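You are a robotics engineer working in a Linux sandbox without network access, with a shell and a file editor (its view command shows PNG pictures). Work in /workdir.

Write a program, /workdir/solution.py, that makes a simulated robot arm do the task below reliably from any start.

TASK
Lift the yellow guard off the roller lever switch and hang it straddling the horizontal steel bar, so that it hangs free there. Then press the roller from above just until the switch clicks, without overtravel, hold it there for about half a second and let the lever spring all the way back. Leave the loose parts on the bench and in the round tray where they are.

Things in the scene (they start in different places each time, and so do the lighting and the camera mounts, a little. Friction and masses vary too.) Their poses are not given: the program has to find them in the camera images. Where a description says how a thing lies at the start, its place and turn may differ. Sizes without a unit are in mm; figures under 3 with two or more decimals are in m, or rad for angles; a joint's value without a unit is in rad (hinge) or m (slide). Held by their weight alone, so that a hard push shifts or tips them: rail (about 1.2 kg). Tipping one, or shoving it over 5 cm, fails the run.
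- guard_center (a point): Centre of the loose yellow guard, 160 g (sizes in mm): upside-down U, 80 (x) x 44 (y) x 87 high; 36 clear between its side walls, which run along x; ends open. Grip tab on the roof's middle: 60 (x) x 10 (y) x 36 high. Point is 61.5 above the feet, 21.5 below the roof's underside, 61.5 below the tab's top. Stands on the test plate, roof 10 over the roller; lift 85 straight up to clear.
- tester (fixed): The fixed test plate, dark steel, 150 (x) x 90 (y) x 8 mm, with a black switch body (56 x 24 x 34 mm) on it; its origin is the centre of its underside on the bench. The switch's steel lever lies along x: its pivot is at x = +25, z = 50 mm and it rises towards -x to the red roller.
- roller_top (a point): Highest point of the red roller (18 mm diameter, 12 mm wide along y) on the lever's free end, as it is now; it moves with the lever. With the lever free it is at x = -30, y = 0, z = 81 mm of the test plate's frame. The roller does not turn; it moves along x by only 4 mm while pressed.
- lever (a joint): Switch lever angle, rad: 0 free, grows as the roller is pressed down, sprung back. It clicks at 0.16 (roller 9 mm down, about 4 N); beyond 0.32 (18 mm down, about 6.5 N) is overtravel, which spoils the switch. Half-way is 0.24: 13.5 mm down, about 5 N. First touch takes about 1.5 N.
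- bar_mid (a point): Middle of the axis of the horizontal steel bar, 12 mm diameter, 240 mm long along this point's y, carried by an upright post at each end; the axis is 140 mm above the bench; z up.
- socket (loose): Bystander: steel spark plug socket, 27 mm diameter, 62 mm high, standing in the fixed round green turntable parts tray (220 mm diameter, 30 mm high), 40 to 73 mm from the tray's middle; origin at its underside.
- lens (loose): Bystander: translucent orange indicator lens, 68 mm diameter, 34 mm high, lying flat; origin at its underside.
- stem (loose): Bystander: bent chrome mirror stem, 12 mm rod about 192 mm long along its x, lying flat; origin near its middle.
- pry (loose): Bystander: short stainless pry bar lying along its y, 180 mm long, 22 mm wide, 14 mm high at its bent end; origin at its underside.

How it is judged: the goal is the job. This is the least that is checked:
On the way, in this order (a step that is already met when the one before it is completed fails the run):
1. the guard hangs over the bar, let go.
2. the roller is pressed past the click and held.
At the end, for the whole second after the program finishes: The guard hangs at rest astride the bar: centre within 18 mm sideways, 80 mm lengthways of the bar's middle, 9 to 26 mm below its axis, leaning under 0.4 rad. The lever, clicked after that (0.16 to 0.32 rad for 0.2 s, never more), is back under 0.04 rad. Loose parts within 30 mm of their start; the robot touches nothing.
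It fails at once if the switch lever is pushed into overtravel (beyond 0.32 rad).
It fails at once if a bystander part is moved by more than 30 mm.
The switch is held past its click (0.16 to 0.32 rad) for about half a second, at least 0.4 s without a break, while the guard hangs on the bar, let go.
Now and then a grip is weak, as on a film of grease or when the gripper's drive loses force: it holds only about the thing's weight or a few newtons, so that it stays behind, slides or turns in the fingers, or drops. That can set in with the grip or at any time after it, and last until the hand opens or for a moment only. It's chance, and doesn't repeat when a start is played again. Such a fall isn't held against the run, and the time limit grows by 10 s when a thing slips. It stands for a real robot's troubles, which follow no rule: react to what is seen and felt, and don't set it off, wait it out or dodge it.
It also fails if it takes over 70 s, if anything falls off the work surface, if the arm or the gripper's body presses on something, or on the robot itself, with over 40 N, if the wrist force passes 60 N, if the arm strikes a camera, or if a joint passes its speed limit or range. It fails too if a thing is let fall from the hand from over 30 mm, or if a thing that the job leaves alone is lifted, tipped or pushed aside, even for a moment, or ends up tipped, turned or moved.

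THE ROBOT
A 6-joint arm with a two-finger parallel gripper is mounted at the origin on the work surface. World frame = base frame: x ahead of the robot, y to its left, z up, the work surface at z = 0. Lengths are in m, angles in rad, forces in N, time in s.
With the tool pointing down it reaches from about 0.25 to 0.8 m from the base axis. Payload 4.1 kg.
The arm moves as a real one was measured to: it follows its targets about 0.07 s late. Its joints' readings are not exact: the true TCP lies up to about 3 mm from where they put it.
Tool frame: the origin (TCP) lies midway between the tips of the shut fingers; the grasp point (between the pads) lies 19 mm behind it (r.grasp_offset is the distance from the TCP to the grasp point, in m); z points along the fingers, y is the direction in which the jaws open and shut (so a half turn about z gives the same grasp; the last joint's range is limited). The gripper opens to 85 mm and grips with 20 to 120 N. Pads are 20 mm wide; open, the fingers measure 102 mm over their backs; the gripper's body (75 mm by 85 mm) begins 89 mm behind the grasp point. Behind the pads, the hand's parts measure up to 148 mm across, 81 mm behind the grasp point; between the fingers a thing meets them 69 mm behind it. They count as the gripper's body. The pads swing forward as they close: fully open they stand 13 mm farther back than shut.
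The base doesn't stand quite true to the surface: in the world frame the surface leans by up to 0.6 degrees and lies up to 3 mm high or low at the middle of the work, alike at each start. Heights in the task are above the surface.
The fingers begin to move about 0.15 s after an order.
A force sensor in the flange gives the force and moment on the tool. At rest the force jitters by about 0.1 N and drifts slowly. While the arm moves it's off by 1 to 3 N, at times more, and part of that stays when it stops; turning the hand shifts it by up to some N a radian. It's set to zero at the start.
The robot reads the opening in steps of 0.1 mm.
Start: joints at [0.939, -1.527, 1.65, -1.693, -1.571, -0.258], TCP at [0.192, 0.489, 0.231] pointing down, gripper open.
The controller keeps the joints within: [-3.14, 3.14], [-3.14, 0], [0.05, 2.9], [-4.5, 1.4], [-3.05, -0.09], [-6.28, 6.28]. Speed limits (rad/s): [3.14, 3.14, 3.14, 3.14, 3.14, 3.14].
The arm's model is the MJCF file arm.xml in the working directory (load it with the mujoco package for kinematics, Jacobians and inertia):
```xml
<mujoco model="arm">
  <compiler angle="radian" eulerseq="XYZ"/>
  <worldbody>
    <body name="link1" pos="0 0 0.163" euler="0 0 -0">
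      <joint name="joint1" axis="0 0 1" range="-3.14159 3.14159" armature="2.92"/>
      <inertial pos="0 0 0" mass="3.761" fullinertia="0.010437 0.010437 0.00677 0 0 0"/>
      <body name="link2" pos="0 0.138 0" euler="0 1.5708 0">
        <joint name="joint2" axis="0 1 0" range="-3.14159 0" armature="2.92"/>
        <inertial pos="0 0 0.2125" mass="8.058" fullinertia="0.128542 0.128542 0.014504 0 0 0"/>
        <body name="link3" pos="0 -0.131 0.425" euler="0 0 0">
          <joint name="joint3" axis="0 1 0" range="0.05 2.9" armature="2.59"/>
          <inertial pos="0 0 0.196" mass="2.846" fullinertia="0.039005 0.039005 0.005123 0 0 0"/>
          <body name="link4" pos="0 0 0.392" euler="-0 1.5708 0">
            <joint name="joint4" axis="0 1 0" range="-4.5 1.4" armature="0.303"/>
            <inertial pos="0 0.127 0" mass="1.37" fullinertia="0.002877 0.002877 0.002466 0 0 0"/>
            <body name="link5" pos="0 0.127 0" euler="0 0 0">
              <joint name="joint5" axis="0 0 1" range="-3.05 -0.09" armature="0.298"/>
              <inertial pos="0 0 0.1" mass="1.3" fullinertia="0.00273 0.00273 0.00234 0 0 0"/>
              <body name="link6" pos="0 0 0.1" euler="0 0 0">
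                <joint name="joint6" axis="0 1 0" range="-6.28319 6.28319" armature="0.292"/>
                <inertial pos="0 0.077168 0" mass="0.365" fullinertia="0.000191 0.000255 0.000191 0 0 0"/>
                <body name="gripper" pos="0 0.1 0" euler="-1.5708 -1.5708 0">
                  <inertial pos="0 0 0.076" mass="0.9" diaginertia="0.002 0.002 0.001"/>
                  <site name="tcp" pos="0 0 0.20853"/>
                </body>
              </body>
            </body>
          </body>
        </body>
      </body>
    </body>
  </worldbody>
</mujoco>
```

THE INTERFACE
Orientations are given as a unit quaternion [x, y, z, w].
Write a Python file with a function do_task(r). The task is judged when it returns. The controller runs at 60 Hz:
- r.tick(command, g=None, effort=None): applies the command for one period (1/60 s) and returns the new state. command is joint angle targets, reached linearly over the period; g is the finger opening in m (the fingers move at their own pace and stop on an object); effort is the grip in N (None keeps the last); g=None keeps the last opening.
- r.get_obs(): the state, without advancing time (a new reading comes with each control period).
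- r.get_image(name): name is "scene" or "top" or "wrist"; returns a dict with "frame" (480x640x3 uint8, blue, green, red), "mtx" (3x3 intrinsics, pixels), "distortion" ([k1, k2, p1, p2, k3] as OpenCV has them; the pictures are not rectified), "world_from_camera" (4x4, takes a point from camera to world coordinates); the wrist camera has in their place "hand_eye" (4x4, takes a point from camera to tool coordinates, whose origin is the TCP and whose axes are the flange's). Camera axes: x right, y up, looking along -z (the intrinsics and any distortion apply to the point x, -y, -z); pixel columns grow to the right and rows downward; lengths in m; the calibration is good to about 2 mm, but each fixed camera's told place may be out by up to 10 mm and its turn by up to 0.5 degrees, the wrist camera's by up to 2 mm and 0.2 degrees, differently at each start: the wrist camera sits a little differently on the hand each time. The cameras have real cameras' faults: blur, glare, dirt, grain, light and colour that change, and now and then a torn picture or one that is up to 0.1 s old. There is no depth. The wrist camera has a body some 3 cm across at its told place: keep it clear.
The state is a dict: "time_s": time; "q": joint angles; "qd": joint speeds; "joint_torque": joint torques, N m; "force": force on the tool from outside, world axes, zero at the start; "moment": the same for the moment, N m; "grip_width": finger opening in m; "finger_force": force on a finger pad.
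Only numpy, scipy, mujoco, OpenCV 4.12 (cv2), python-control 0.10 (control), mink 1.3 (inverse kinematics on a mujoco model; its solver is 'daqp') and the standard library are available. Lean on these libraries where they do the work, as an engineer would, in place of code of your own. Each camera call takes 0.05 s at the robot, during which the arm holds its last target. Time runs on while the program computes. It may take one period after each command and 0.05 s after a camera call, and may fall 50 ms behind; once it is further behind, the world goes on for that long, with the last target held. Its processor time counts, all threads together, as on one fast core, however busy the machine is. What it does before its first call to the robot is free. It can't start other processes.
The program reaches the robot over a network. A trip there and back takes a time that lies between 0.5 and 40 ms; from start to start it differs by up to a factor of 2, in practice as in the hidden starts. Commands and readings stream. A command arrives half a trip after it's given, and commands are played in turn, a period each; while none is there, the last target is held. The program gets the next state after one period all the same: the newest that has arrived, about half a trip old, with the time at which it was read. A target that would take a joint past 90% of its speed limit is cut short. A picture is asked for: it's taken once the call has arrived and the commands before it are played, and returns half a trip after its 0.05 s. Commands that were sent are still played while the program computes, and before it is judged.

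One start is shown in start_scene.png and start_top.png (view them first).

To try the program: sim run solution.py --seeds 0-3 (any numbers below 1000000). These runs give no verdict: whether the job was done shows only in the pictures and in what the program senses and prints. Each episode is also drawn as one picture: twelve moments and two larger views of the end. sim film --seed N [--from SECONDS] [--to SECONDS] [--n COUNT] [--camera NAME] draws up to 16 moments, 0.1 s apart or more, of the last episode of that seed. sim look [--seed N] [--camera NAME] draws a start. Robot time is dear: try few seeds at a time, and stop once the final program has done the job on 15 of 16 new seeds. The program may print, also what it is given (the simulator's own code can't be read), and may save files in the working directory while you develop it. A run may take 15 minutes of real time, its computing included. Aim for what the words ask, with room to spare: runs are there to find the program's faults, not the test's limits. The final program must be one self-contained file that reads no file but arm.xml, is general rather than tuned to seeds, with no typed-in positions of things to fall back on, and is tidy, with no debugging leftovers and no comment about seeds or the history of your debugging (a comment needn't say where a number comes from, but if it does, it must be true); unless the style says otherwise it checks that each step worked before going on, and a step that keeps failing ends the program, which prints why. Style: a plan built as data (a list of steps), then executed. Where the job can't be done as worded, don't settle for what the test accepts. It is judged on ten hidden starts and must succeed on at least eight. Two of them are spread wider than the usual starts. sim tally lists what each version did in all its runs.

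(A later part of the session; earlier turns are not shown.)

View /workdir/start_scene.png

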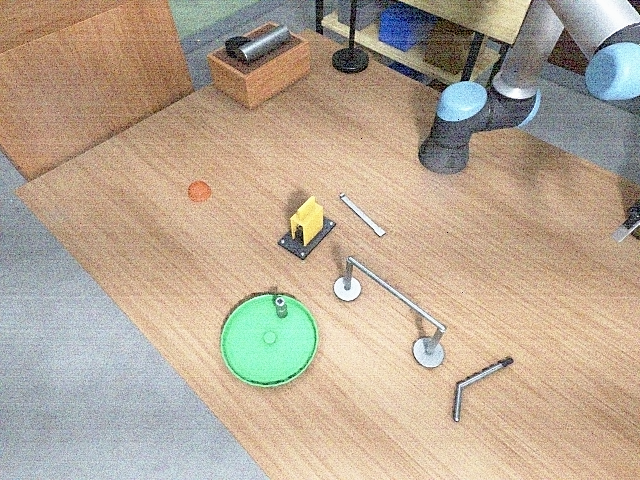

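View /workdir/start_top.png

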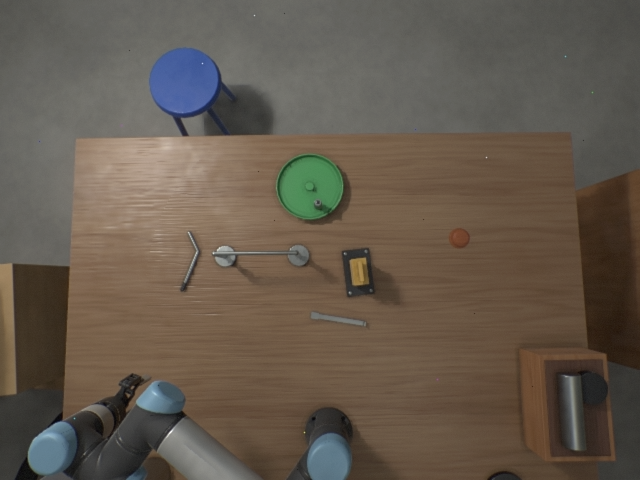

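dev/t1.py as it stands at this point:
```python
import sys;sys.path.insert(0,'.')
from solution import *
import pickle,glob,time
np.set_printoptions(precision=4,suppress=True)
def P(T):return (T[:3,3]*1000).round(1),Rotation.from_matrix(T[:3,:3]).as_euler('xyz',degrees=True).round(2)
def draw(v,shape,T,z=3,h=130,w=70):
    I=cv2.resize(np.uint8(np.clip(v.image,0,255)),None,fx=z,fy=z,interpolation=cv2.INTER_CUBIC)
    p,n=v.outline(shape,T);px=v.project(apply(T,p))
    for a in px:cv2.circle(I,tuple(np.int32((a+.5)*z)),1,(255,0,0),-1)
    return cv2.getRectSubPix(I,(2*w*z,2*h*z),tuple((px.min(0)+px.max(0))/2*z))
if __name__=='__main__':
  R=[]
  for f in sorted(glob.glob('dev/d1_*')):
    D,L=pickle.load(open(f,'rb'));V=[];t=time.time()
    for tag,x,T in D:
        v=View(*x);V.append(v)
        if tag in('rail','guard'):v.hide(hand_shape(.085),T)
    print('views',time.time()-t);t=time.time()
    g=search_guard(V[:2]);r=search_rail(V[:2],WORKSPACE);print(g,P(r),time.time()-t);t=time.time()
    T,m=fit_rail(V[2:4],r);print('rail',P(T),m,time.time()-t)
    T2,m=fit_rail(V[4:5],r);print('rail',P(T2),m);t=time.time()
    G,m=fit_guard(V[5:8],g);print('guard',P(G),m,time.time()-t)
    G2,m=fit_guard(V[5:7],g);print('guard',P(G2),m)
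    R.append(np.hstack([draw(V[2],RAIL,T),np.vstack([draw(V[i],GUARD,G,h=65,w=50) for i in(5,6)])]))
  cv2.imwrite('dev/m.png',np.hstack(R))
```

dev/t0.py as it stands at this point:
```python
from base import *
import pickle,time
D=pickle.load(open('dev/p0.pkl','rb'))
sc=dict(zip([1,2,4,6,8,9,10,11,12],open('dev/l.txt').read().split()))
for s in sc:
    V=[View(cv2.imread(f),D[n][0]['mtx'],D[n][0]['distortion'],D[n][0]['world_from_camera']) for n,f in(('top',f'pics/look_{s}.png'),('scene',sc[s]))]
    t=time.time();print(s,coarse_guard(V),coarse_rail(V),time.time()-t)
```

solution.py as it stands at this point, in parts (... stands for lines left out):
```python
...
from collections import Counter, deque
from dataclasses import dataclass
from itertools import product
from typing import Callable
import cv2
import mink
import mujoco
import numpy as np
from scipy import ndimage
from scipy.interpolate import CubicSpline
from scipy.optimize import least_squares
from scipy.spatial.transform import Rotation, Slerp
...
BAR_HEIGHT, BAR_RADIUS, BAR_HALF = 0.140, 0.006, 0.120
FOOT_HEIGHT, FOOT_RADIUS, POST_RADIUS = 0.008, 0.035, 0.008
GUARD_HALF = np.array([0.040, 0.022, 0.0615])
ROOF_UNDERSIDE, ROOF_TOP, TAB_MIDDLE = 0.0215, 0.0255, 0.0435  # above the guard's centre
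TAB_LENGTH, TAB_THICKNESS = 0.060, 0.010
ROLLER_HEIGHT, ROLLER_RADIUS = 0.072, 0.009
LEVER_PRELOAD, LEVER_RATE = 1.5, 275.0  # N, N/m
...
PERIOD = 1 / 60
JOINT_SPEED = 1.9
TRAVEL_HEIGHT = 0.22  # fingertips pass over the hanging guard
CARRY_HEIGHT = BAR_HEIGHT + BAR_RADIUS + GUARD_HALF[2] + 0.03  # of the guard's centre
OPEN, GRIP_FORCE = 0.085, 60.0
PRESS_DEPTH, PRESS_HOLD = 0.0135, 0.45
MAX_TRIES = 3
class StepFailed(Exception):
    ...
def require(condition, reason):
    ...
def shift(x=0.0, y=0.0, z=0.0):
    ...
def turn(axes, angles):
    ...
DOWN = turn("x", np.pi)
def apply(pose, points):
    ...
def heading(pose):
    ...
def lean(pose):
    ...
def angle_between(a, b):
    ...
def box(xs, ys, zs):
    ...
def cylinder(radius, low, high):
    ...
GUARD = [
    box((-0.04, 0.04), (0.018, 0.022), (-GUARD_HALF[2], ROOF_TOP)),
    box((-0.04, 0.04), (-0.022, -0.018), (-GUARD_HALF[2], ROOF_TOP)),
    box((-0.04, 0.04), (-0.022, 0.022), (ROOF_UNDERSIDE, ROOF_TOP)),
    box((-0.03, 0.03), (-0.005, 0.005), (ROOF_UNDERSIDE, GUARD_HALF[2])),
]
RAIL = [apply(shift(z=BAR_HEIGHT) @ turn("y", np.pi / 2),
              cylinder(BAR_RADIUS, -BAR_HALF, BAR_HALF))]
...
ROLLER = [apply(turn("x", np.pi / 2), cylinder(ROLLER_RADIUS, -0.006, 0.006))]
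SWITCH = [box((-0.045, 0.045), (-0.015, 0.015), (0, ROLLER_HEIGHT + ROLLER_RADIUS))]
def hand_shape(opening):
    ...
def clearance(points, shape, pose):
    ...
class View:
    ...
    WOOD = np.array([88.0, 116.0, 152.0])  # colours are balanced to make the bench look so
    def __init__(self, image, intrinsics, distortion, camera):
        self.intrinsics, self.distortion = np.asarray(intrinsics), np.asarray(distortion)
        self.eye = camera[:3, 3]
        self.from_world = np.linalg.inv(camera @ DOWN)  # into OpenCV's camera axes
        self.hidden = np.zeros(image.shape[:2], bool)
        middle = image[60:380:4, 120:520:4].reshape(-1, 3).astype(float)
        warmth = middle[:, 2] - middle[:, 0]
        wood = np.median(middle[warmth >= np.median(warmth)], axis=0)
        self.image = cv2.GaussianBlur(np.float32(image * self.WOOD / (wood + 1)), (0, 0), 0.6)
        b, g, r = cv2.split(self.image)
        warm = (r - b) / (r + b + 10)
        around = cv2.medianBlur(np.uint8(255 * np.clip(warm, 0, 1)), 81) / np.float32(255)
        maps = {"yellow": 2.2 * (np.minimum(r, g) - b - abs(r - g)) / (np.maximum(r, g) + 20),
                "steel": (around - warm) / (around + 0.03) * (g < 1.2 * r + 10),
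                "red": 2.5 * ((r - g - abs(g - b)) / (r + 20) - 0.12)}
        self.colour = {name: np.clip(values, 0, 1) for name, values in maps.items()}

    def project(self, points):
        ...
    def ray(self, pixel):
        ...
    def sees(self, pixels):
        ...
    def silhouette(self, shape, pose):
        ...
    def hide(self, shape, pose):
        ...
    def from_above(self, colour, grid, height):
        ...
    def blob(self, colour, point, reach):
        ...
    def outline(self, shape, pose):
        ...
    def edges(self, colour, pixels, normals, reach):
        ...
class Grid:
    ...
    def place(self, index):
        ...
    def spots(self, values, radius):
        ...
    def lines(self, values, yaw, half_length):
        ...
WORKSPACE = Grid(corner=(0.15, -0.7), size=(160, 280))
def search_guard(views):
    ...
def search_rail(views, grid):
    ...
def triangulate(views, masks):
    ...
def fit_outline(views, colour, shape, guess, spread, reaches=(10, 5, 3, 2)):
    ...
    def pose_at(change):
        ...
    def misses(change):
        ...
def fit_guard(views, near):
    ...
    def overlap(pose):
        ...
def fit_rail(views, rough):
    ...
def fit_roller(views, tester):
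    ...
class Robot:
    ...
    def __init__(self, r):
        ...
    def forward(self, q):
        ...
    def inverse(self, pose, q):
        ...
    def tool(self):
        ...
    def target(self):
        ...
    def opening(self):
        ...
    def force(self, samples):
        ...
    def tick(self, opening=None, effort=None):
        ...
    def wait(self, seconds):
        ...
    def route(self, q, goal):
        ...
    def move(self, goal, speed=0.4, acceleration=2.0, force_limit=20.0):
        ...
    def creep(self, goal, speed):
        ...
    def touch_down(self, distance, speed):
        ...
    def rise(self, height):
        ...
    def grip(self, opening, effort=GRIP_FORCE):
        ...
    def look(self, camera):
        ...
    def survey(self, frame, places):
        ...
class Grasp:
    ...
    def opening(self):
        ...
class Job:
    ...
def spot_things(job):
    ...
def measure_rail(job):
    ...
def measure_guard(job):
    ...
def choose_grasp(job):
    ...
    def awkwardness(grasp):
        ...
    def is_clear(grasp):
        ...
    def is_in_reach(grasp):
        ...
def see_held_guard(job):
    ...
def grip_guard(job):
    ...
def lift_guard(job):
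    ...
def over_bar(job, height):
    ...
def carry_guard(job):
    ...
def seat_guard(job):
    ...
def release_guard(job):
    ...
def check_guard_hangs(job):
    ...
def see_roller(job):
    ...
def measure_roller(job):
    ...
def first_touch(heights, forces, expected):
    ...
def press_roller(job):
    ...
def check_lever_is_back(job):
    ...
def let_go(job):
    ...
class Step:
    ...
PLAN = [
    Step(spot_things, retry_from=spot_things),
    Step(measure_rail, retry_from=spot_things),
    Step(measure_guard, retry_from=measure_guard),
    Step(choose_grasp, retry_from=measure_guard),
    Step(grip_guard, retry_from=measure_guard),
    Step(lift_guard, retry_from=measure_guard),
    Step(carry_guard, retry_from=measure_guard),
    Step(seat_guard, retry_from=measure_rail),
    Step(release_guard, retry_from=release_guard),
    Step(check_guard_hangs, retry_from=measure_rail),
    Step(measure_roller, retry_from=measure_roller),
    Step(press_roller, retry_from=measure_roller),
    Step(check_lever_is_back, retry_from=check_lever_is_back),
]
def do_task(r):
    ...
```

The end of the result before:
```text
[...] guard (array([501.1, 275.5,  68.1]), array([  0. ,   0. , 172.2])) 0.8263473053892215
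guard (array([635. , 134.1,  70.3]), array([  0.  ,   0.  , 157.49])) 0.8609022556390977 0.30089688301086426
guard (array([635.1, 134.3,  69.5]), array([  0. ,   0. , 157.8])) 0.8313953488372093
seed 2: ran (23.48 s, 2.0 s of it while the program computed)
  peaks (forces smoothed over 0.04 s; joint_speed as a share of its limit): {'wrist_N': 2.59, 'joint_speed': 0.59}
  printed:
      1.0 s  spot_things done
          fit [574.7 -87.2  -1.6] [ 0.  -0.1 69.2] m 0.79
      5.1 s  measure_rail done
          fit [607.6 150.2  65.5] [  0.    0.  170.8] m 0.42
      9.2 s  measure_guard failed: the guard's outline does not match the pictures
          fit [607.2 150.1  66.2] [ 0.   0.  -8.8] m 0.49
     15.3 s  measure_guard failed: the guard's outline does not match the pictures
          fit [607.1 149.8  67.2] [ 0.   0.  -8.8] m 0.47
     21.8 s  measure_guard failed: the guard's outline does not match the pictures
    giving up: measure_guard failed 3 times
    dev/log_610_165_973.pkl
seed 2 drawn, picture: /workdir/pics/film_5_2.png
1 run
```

```bash
cd /workdir; cat > dev/u.py <<'E'
import sys;sys.path[:0]=['.','dev']
from t1 import *
def load(f):
    L=pickle.load(open(f,'rb'));V=[]
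    for st,x,c,T,o,t in L['views']:
        v=View(*x);v.step,v.cam,v.tool,v.raw,v.t=st,c,T,x[0],t
        if c=='wrist':v.hide(hand_shape(o),T)
        V.append(v)
    return L,V
gr=lambda F:cv2.cvtColor(np.uint8(np.clip(F,0,1)*255),cv2.COLOR_GRAY2BGR)
E
python -c "
from dev.u import *
L,V=load('dev/log_610_165_973.pkl')
cv2.imwrite('dev/m.png',cv2.resize(np.hstack([np.vstack([x[80:280,220:440] for x in (v.raw,gr(v.colour['yellow']))]) for v in V[4:7]]),None,fx=2.5,fy=2.5))"
```

View /workdir/dev/m.png

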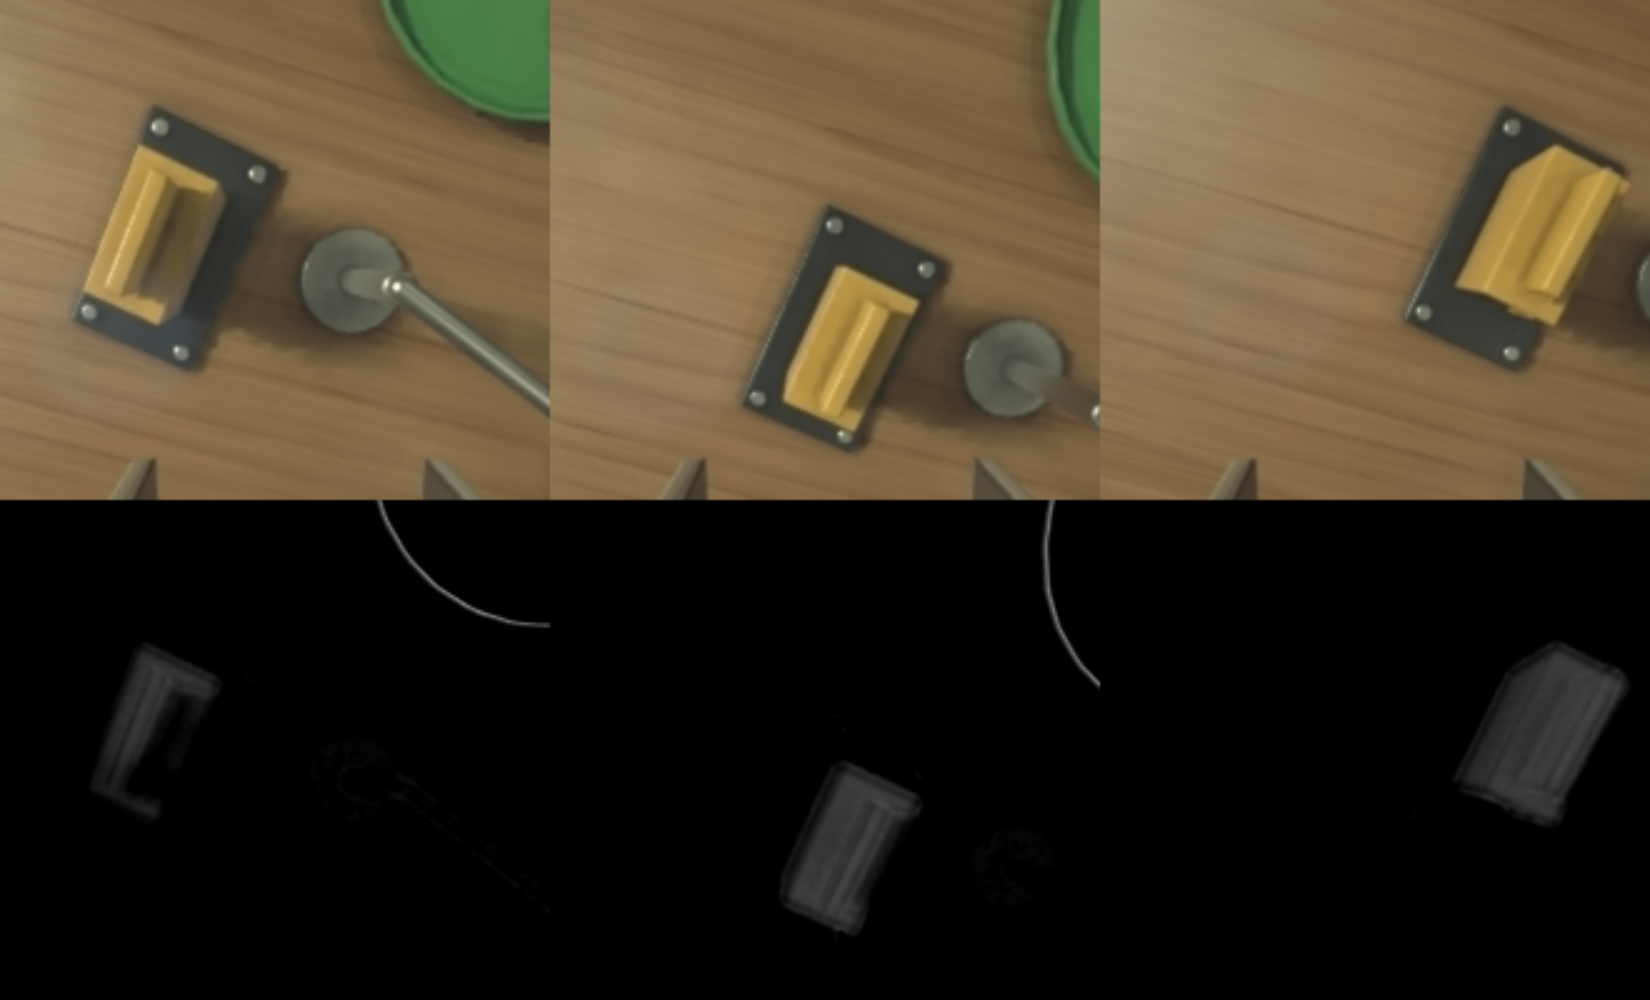

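```bash
cd /workdir; python - <<'E'
s=open('/workdir/solution.py').read()
s=s.replace('''        maps = {"yellow": 2.2 * (np.minimum(r, g) - b - abs(r - g)) / (np.maximum(r, g) + 20),
''','''        off_hue = np.maximum(r - 1.35 * g, 0) + 2 * np.maximum(1.05 * g - r, 0)
        maps = {"yellow": 3.5 * ((g - b - off_hue) / (g + 10) - 0.24),
''')
open('/workdir/solution.py','w').write(s)
E
python dev/t1.py | grep -v rail; python -c "
from dev.u import *
L,V=load('dev/log_610_165_973.pkl')
for k in (4,9,14):
  T,m=fit_guard(V[k:k+3],[.61,.165,.07]);print(P(T),m)
W=[V[4]]+[View(*pickle.load(open(f,'rb'))[0][6][1]) for f in glob.glob('dev/d1_*')]
D=pickle.load(open('dev/p0.pkl','rb'))
sc=dict(zip([1,2,4,6,8,9,10,11,12],open('dev/l.txt').read().split()))
for s in sc:
    U=[View(cv2.imread(f),D[n][0]['mtx'],D[n][0]['distortion'],D[n][0]['world_from_camera']) for n,f in(('top',f'pics/look_{s}.png'),('scene',sc[s]))]
    print(s,search_guard(U),search_guard(U[:1]),search_guard(U[1:]),P(search_rail(U,WORKSPACE)))
    if s in(2,6,9,11):W+=U
I=[gr(v.colour['yellow']) for v in W]
cv2.imwrite('dev/m.png',cv2.resize(np.vstack([np.hstack(I[i:i+4]) for i in (0,4,8)]),None,fx=.7,fy=.7))"
```

View /workdir/dev/m.png

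```text
views 0.12861013412475586
[0.42 0.32 0.07] (array([ 575., -135.,    0.]), array([ 0.,  0., 84.])) 0.6477298736572266
guard (array([418.1, 322.7,  70. ]), array([ 0.  ,  0.  , 40.93])) 0.914179104477612 0.2971055507659912
guard (array([418.1, 322.6,  69.8]), array([ 0.  ,  0.  , 41.19])) 0.8670520231213873
views 0.10411763191223145
[0.49 0.27 0.07] (array([ 465., -270.,    0.]), array([ 0.,  0., 72.])) 0.6281583309173584
guard (array([501.1, 275.5,  67.9]), array([  0.  ,   0.  , 171.71])) 0.8910505836575876 0.29873085021972656
guard (array([501. , 275.4,  68.1]), array([  0.  ,   0.  , 171.86])) 0.8263473053892215
views 0.10112714767456055
[0.64 0.14 0.07] (array([ 520., -105.,    0.]), array([ 0.,  0., 84.])) 0.6404516696929932
guard (array([634.9, 134.1,  70.1]), array([  0.  ,   0.  , 157.42])) 0.8777777777777778 0.30681610107421875
guard (array([635. , 134.2,  70.3]), array([  0.  ,   0.  , 157.43])) 0.8488372093023255
(array([606.8, 149.6,  66.3]), array([  0.  ,   0.  , 171.02])) 0.8347107438016529
(array([606.6, 149. ,  65.1]), array([  0.  ,   0.  , 171.45])) 0.875
(array([606.9, 149.9,  66.5]), array([  0.  ,   0.  , 171.01])) 0.8380566801619433
1 [ 0.51  -0.285  0.07 ] [ 0.51  -0.285  0.03 ] [ 0.535 -0.26   0.11 ] (array([625., 240.,   0.]), array([ 0.,  0., 87.]))
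2 [0.61 0.18 0.11] [0.62 0.18 0.03] [0.575 0.165 0.03 ] (array([570., -55.,   0.]), array([ 0.,  0., 69.]))
4 [0.565 0.105 0.03 ] [0.57 0.12 0.03] [0.585 0.115 0.07 ] (array([ 610., -250.,    0.]), array([ 0.,  0., 75.]))
6 [0.64 0.14 0.07] [0.64  0.165 0.03 ] [0.625 0.125 0.03 ] (array([515., -90.,   0.]), array([ 0.,  0., 81.]))
8 [0.43 0.35 0.07] [0.43  0.375 0.03 ] [0.405 0.335 0.03 ] (array([580., -90.,   0.]), array([ 0.,  0., 84.]))
9 [ 0.48 -0.15  0.07] [ 0.485 -0.17   0.03 ] [ 0.53  -0.095  0.15 ] (array([630.,  80.,   0.]), array([  0.,   0., 108.]))
10 [0.635 0.255 0.15 ] [0.655 0.275 0.03 ] [0.58  0.235 0.03 ] (array([ 480., -265.,    0.]), array([  0.,   0., 105.]))
Traceback (most recent call last):
  File "<string>", line 11, in <module>
    print(s,search_guard(U),search_guard(U[:1]),search_guard(U[1:]),P(search_rail(U,WORKSPACE)))
                            ~~~~~~~~~~~~^^^^^^^
  File "/workdir/solution.py", line 264, in search_guard
    require(scores.max() > 0.1, "the guard is not in sight")
    ~~~~~~~^^^^^^^^^^^^^^^^^^^^^^^^^^^^^^^^^^^^^^^^^^^^^^^^^
  File "/workdir/solution.py", line 48, in require
    raise StepFailed(reason)
solution.StepFailed: the guard is not in sight
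```

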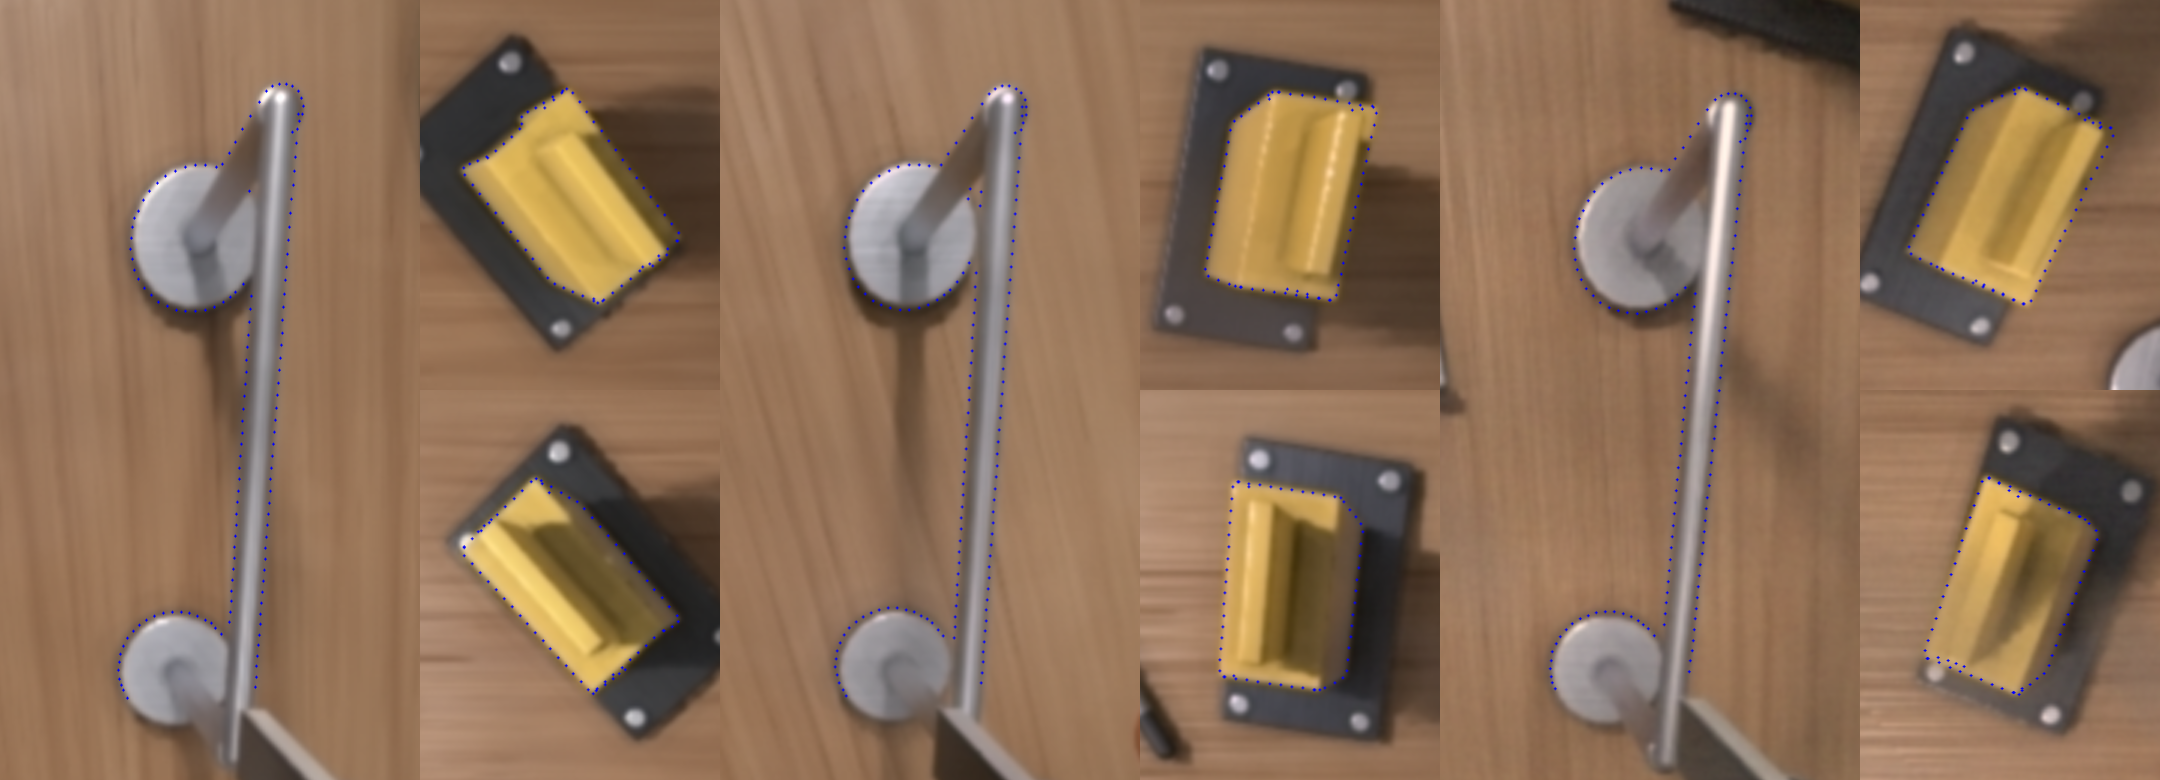

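```bash
cd /workdir; cat solution.py dev/hook.py > dev/run.py; sim run dev/run.py --seeds 2
```

```text
seed 2: ran (37.63 s, 1.25 s of it while the program computed)
  peaks (forces smoothed over 0.04 s; joint_speed as a share of its limit): {'wrist_N': 10.08, 'joint_speed': 0.6}
  printed:
      1.0 s  spot_things done
          fit [574.7 -87.2  -1.6] [ 0.  -0.1 69.2] m 0.78
      5.0 s  measure_rail done
          fit [606.8 149.6  66.5] [  0.   0. 171.] m 0.84
      9.1 s  measure_guard done
      9.1 s  choose_grasp done
          held [-4.5  0.  27.7] [-180.     8.2 -179.9] m 0.98 w 7.1 ff 61
     12.6 s  grip_guard done
          held [-4.6  0.  27.4] [-180.     8.2 -179.8] m 0.98 w 7.1 ff 61
          held [-4.5  0.1 25.2] [-180.     8.4 -179.9] m 1.00 w 7.1 ff 61
     15.0 s  lift_guard done
          held [-5.7 -0.1 26.5] [-180.     8.6 -179.9] m 0.94 w 7.1 ff 61
     17.6 s  carry_guard done
          held [-5.  -0.  26.2] [-180.     8.6 -179.9] m 0.95 w 7.1 ff 60
          seat dz 7.1
     21.1 s  seat_guard done
     22.4 s  release_guard done
          fit [  3.6  -0.6 123.9] [ -3.4   0.2 179.7] m 0.80
     24.5 s  check_guard_hangs done
          fit [576.2 155.6  72.8] [ 0. -0. -9.] m 0.77
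     28.0 s  measure_roller done
          touch-vision -0.6 mm
    held the roller down with 7.1 N
     33.3 s  press_roller done
          fit [576.3 155.6  72.6] [ 0. -0. -9.] m 0.85
     36.2 s  check_lever_is_back done
    dev/log_610_165_1853.pkl
seed 2 drawn, picture: /workdir/pics/film_6_2.png
1 run
```

View /workdir/pics/film_6_2.png

```bash
cd /workdir; cat > dev/pl.py <<'E'
from u import *
class F:
    def get_obs(s):return dict(q=np.array([0.939,-1.527,1.65,-1.693,-1.571,-0.258]),force=np.zeros(3))
rb=Robot(F())
def trace(L,step,every=4,last=1000):
    T=[t for t in L['ticks'] if t[0]==step][-last:]
    for i in range(0,len(T)-every,every):
        _,c,s=T[i];print('%.2f cmd %.1f z %.1f'%(s['time_s'],rb.forward(c)[2,3]*1e3,rb.forward(s['q'])[2,3]*1e3),np.mean([t[2]['force'] for t in T[i:i+every]],0).round(2),'%.1f'%(s['grip_width']*1e3))
E
cd dev; cd ..; python -c "
import sys;sys.path.insert(0,'dev')
from pl import *
L,V=load('dev/log_610_165_1853.pkl')
trace(L,'press_roller',4,220);trace(L,'seat_guard',2,50)
S=dict(L['steps'])
H=[v for v in V if v.step in('grip_guard','carry_guard','seat_guard')]
c=lambda I:cv2.resize(I[190:330,250:410],None,fx=4,fy=4,interpolation=cv2.INTER_CUBIC)
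R=[v for v in V if v.step=='measure_roller']
cv2.imwrite('dev/m.png',np.vstack([np.hstack([draw(v,GUARD,v.tool@np.linalg.inv(S['grip_guard']['grasp']['hand']),4,70,80) for v in H]),np.hstack([draw(H[1],GUARD,H[1].tool@S['carry_guard']['held'],4,70,80)]+[draw(v,ROLLER,S['measure_roller']['roller'],8,35,40) for v in R])]))"
```

View /workdir/dev/m.png

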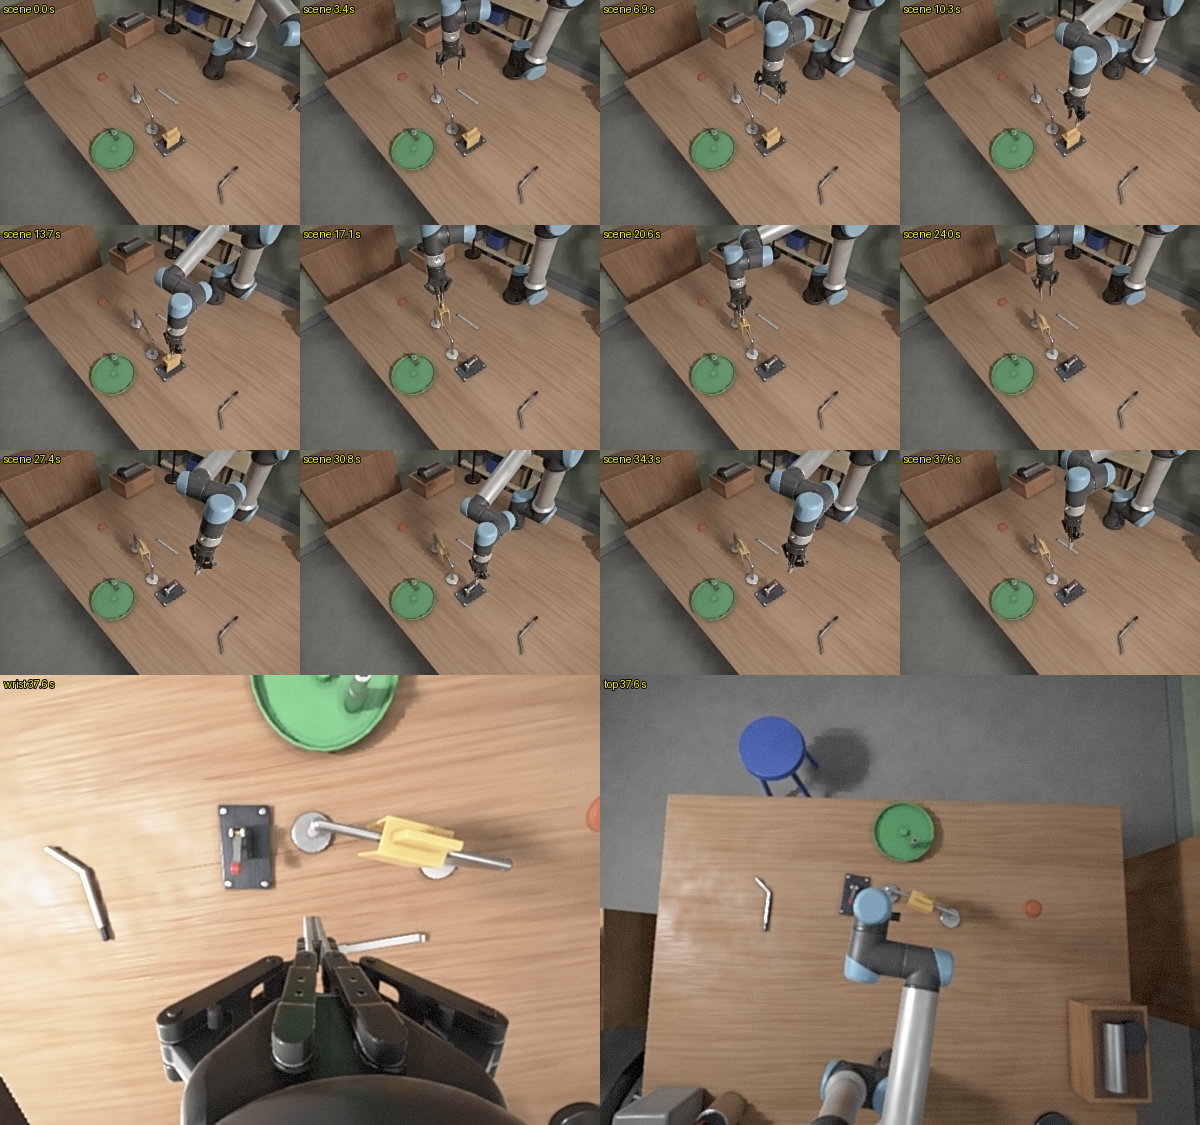

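```text
29.68 cmd 90.8 z 90.8 [-3.43 -1.43  0.25] 0.0
29.75 cmd 90.3 z 90.8 [-3.43 -1.49  0.42] 0.0
29.82 cmd 89.9 z 90.5 [-3.46 -1.56  0.31] 0.0
29.88 cmd 89.4 z 90.0 [-3.56 -1.72  0.02] 0.0
29.95 cmd 89.0 z 89.5 [-3.52 -1.8   0.39] 0.0
30.02 cmd 88.5 z 89.1 [-3.37 -1.75  0.36] 0.0
30.08 cmd 88.0 z 88.6 [-3.34 -1.71  0.24] 0.0
30.15 cmd 87.6 z 88.2 [-3.3  -1.43  0.35] 0.0
30.22 cmd 87.1 z 87.7 [-3.4  -1.4   0.36] 0.0
30.28 cmd 86.6 z 87.2 [-3.16 -1.51  0.35] 0.0
30.35 cmd 86.2 z 86.8 [-3.21 -1.59  0.31] 0.0
30.42 cmd 85.7 z 86.3 [-3.23 -1.59  0.38] 0.0
30.48 cmd 85.2 z 85.8 [-3.32 -1.59  0.36] 0.0
30.55 cmd 84.8 z 85.3 [-3.06 -1.54  0.16] 0.0
30.62 cmd 84.3 z 84.9 [-3.55 -1.6   0.32] 0.0
30.68 cmd 83.8 z 84.5 [-3.44 -1.63  0.38] 0.0
30.75 cmd 83.4 z 84.0 [-3.22 -1.62  0.32] 0.0
30.82 cmd 82.9 z 83.5 [-3.25 -1.62  0.28] 0.0
30.88 cmd 82.4 z 83.0 [-3.11 -1.78  0.3 ] 0.0
30.95 cmd 82.0 z 82.6 [-3.25 -1.83  0.37] 0.0
31.02 cmd 81.5 z 82.1 [-3.12 -1.73  0.19] 0.0
31.08 cmd 81.0 z 81.6 [-3.05 -1.73  0.35] 0.0
31.15 cmd 80.6 z 81.2 [-4.86 -1.62  2.57] 0.0
31.22 cmd 80.1 z 80.8 [-6.72 -1.51  3.67] 0.0
31.28 cmd 79.8 z 80.4 [-6.6  -1.6   3.81] -0.0
31.35 cmd 79.8 z 79.9 [-6.78 -1.31  3.84] -0.0
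31.42 cmd 79.8 z 79.8 [-6.93 -1.19  3.95] -0.0
31.48 cmd 79.6 z 79.8 [-7.08 -1.4   4.11] -0.0
31.55 cmd 78.9 z 79.8 [-7.68 -1.31  4.59] -0.0
31.62 cmd 77.4 z 79.3 [-7.21 -1.26  4.85] -0.0
31.68 cmd 75.2 z 78.0 [-7.97 -1.02  5.53] -0.0
31.75 cmd 72.8 z 76.1 [-8.47 -1.15  5.86] -0.0
31.82 cmd 70.5 z 73.7 [-8.97 -0.65  6.18] -0.0
31.88 cmd 68.8 z 71.3 [-9.75 -0.46  6.56] -0.0
31.95 cmd 67.9 z 69.4 [-10.34  -0.41   6.67] -0.0
32.02 cmd 67.7 z 68.3 [-10.38  -0.35   6.92] -0.0
32.08 cmd 67.7 z 67.9 [-10.42  -0.5    6.92] -0.0
32.15 cmd 67.7 z 67.8 [-10.54  -0.39   7.1 ] -0.0
32.22 cmd 67.7 z 67.8 [-10.45  -0.61   7.08] -0.0
32.28 cmd 67.7 z 67.8 [-10.46  -0.45   7.12] -0.0
32.35 cmd 67.7 z 67.8 [-10.58  -0.5    7.08] -0.0
32.42 cmd 67.7 z 67.8 [-10.53  -0.41   7.15] -0.0
32.48 cmd 67.7 z 67.8 [-10.53  -0.53   7.06] -0.0
32.55 cmd 68.0 z 67.8 [-10.24  -0.45   6.9 ] -0.0
32.62 cmd 69.7 z 68.0 [-8.32 -0.8   5.76] -0.0
32.68 cmd 73.2 z 69.4 [-2.68 -1.22  3.19] -0.0
32.75 cmd 77.8 z 72.5 [-0.78 -1.93  1.81] -0.0
32.82 cmd 82.6 z 76.8 [-2.27 -1.52  1.  ] -0.0
32.88 cmd 86.4 z 81.3 [-3.68 -1.75 -0.35] -0.0
32.95 cmd 88.6 z 85.4 [-3.41 -1.44  0.1 ] 0.0
33.02 cmd 89.2 z 88.1 [-3.31 -1.58  0.28] 0.0
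33.08 cmd 89.2 z 89.1 [-3.36 -1.62 -0.08] 0.0
33.15 cmd 89.2 z 89.3 [-3.28 -1.55 -0.15] 0.0
33.22 cmd 89.2 z 89.2 [-3.36 -1.69 -0.23] 0.0
20.23 cmd 160.8 z 161.3 [ 0.28  0.08 -1.69] 7.1
20.27 cmd 160.6 z 161.1 [-0.01 -0.07 -2.11] 7.1
20.30 cmd 160.3 z 160.8 [-0.   -0.17 -1.71] 7.1
20.33 cmd 160.0 z 160.6 [ 0.1  -0.35 -1.77] 7.1
20.37 cmd 159.8 z 160.3 [-0.2  -0.23 -1.95] 7.1
20.40 cmd 159.5 z 160.0 [ 0.03 -0.17 -1.81] 7.1
20.43 cmd 159.2 z 159.7 [-0.02 -0.23 -1.73] 7.1
20.47 cmd 159.0 z 159.5 [ 0.07  0.   -1.84] 7.1
20.50 cmd 158.7 z 159.2 [-0.04 -0.22 -1.88] 7.1
20.53 cmd 158.4 z 159.0 [ 0.11 -0.26 -2.  ] 7.1
20.57 cmd 158.2 z 158.7 [ 0.06 -0.29 -2.12] 7.1
20.60 cmd 157.9 z 158.4 [ 0.1  -0.1  -1.86] 7.1
20.63 cmd 157.6 z 158.2 [-0.08 -0.   -1.72] 7.1
20.67 cmd 157.4 z 157.8 [ 0.18 -0.12 -1.82] 7.1
20.70 cmd 157.1 z 157.6 [ 0.18 -0.   -1.87] 7.1
20.73 cmd 156.8 z 157.4 [-0.12 -0.13 -1.89] 7.1
20.77 cmd 156.6 z 157.1 [ 0.12 -0.16 -1.84] 7.1
20.80 cmd 156.3 z 156.8 [-0.11 -0.17 -1.63] 7.1
20.83 cmd 156.0 z 156.5 [-0.09 -0.3  -1.68] 7.1
20.87 cmd 155.8 z 156.3 [-0.16 -0.25 -0.57] 7.1
20.90 cmd 155.5 z 156.1 [-0.34  0.06  1.16] 7.1
20.93 cmd 156.7 z 155.9 [-0.19  0.48  2.27] 7.1
20.97 cmd 156.7 z 155.9 [ 0.09 -0.57 -0.05] 7.1
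21.00 cmd 156.7 z 156.3 [ 0.09 -0.03 -1.12] 7.1
```

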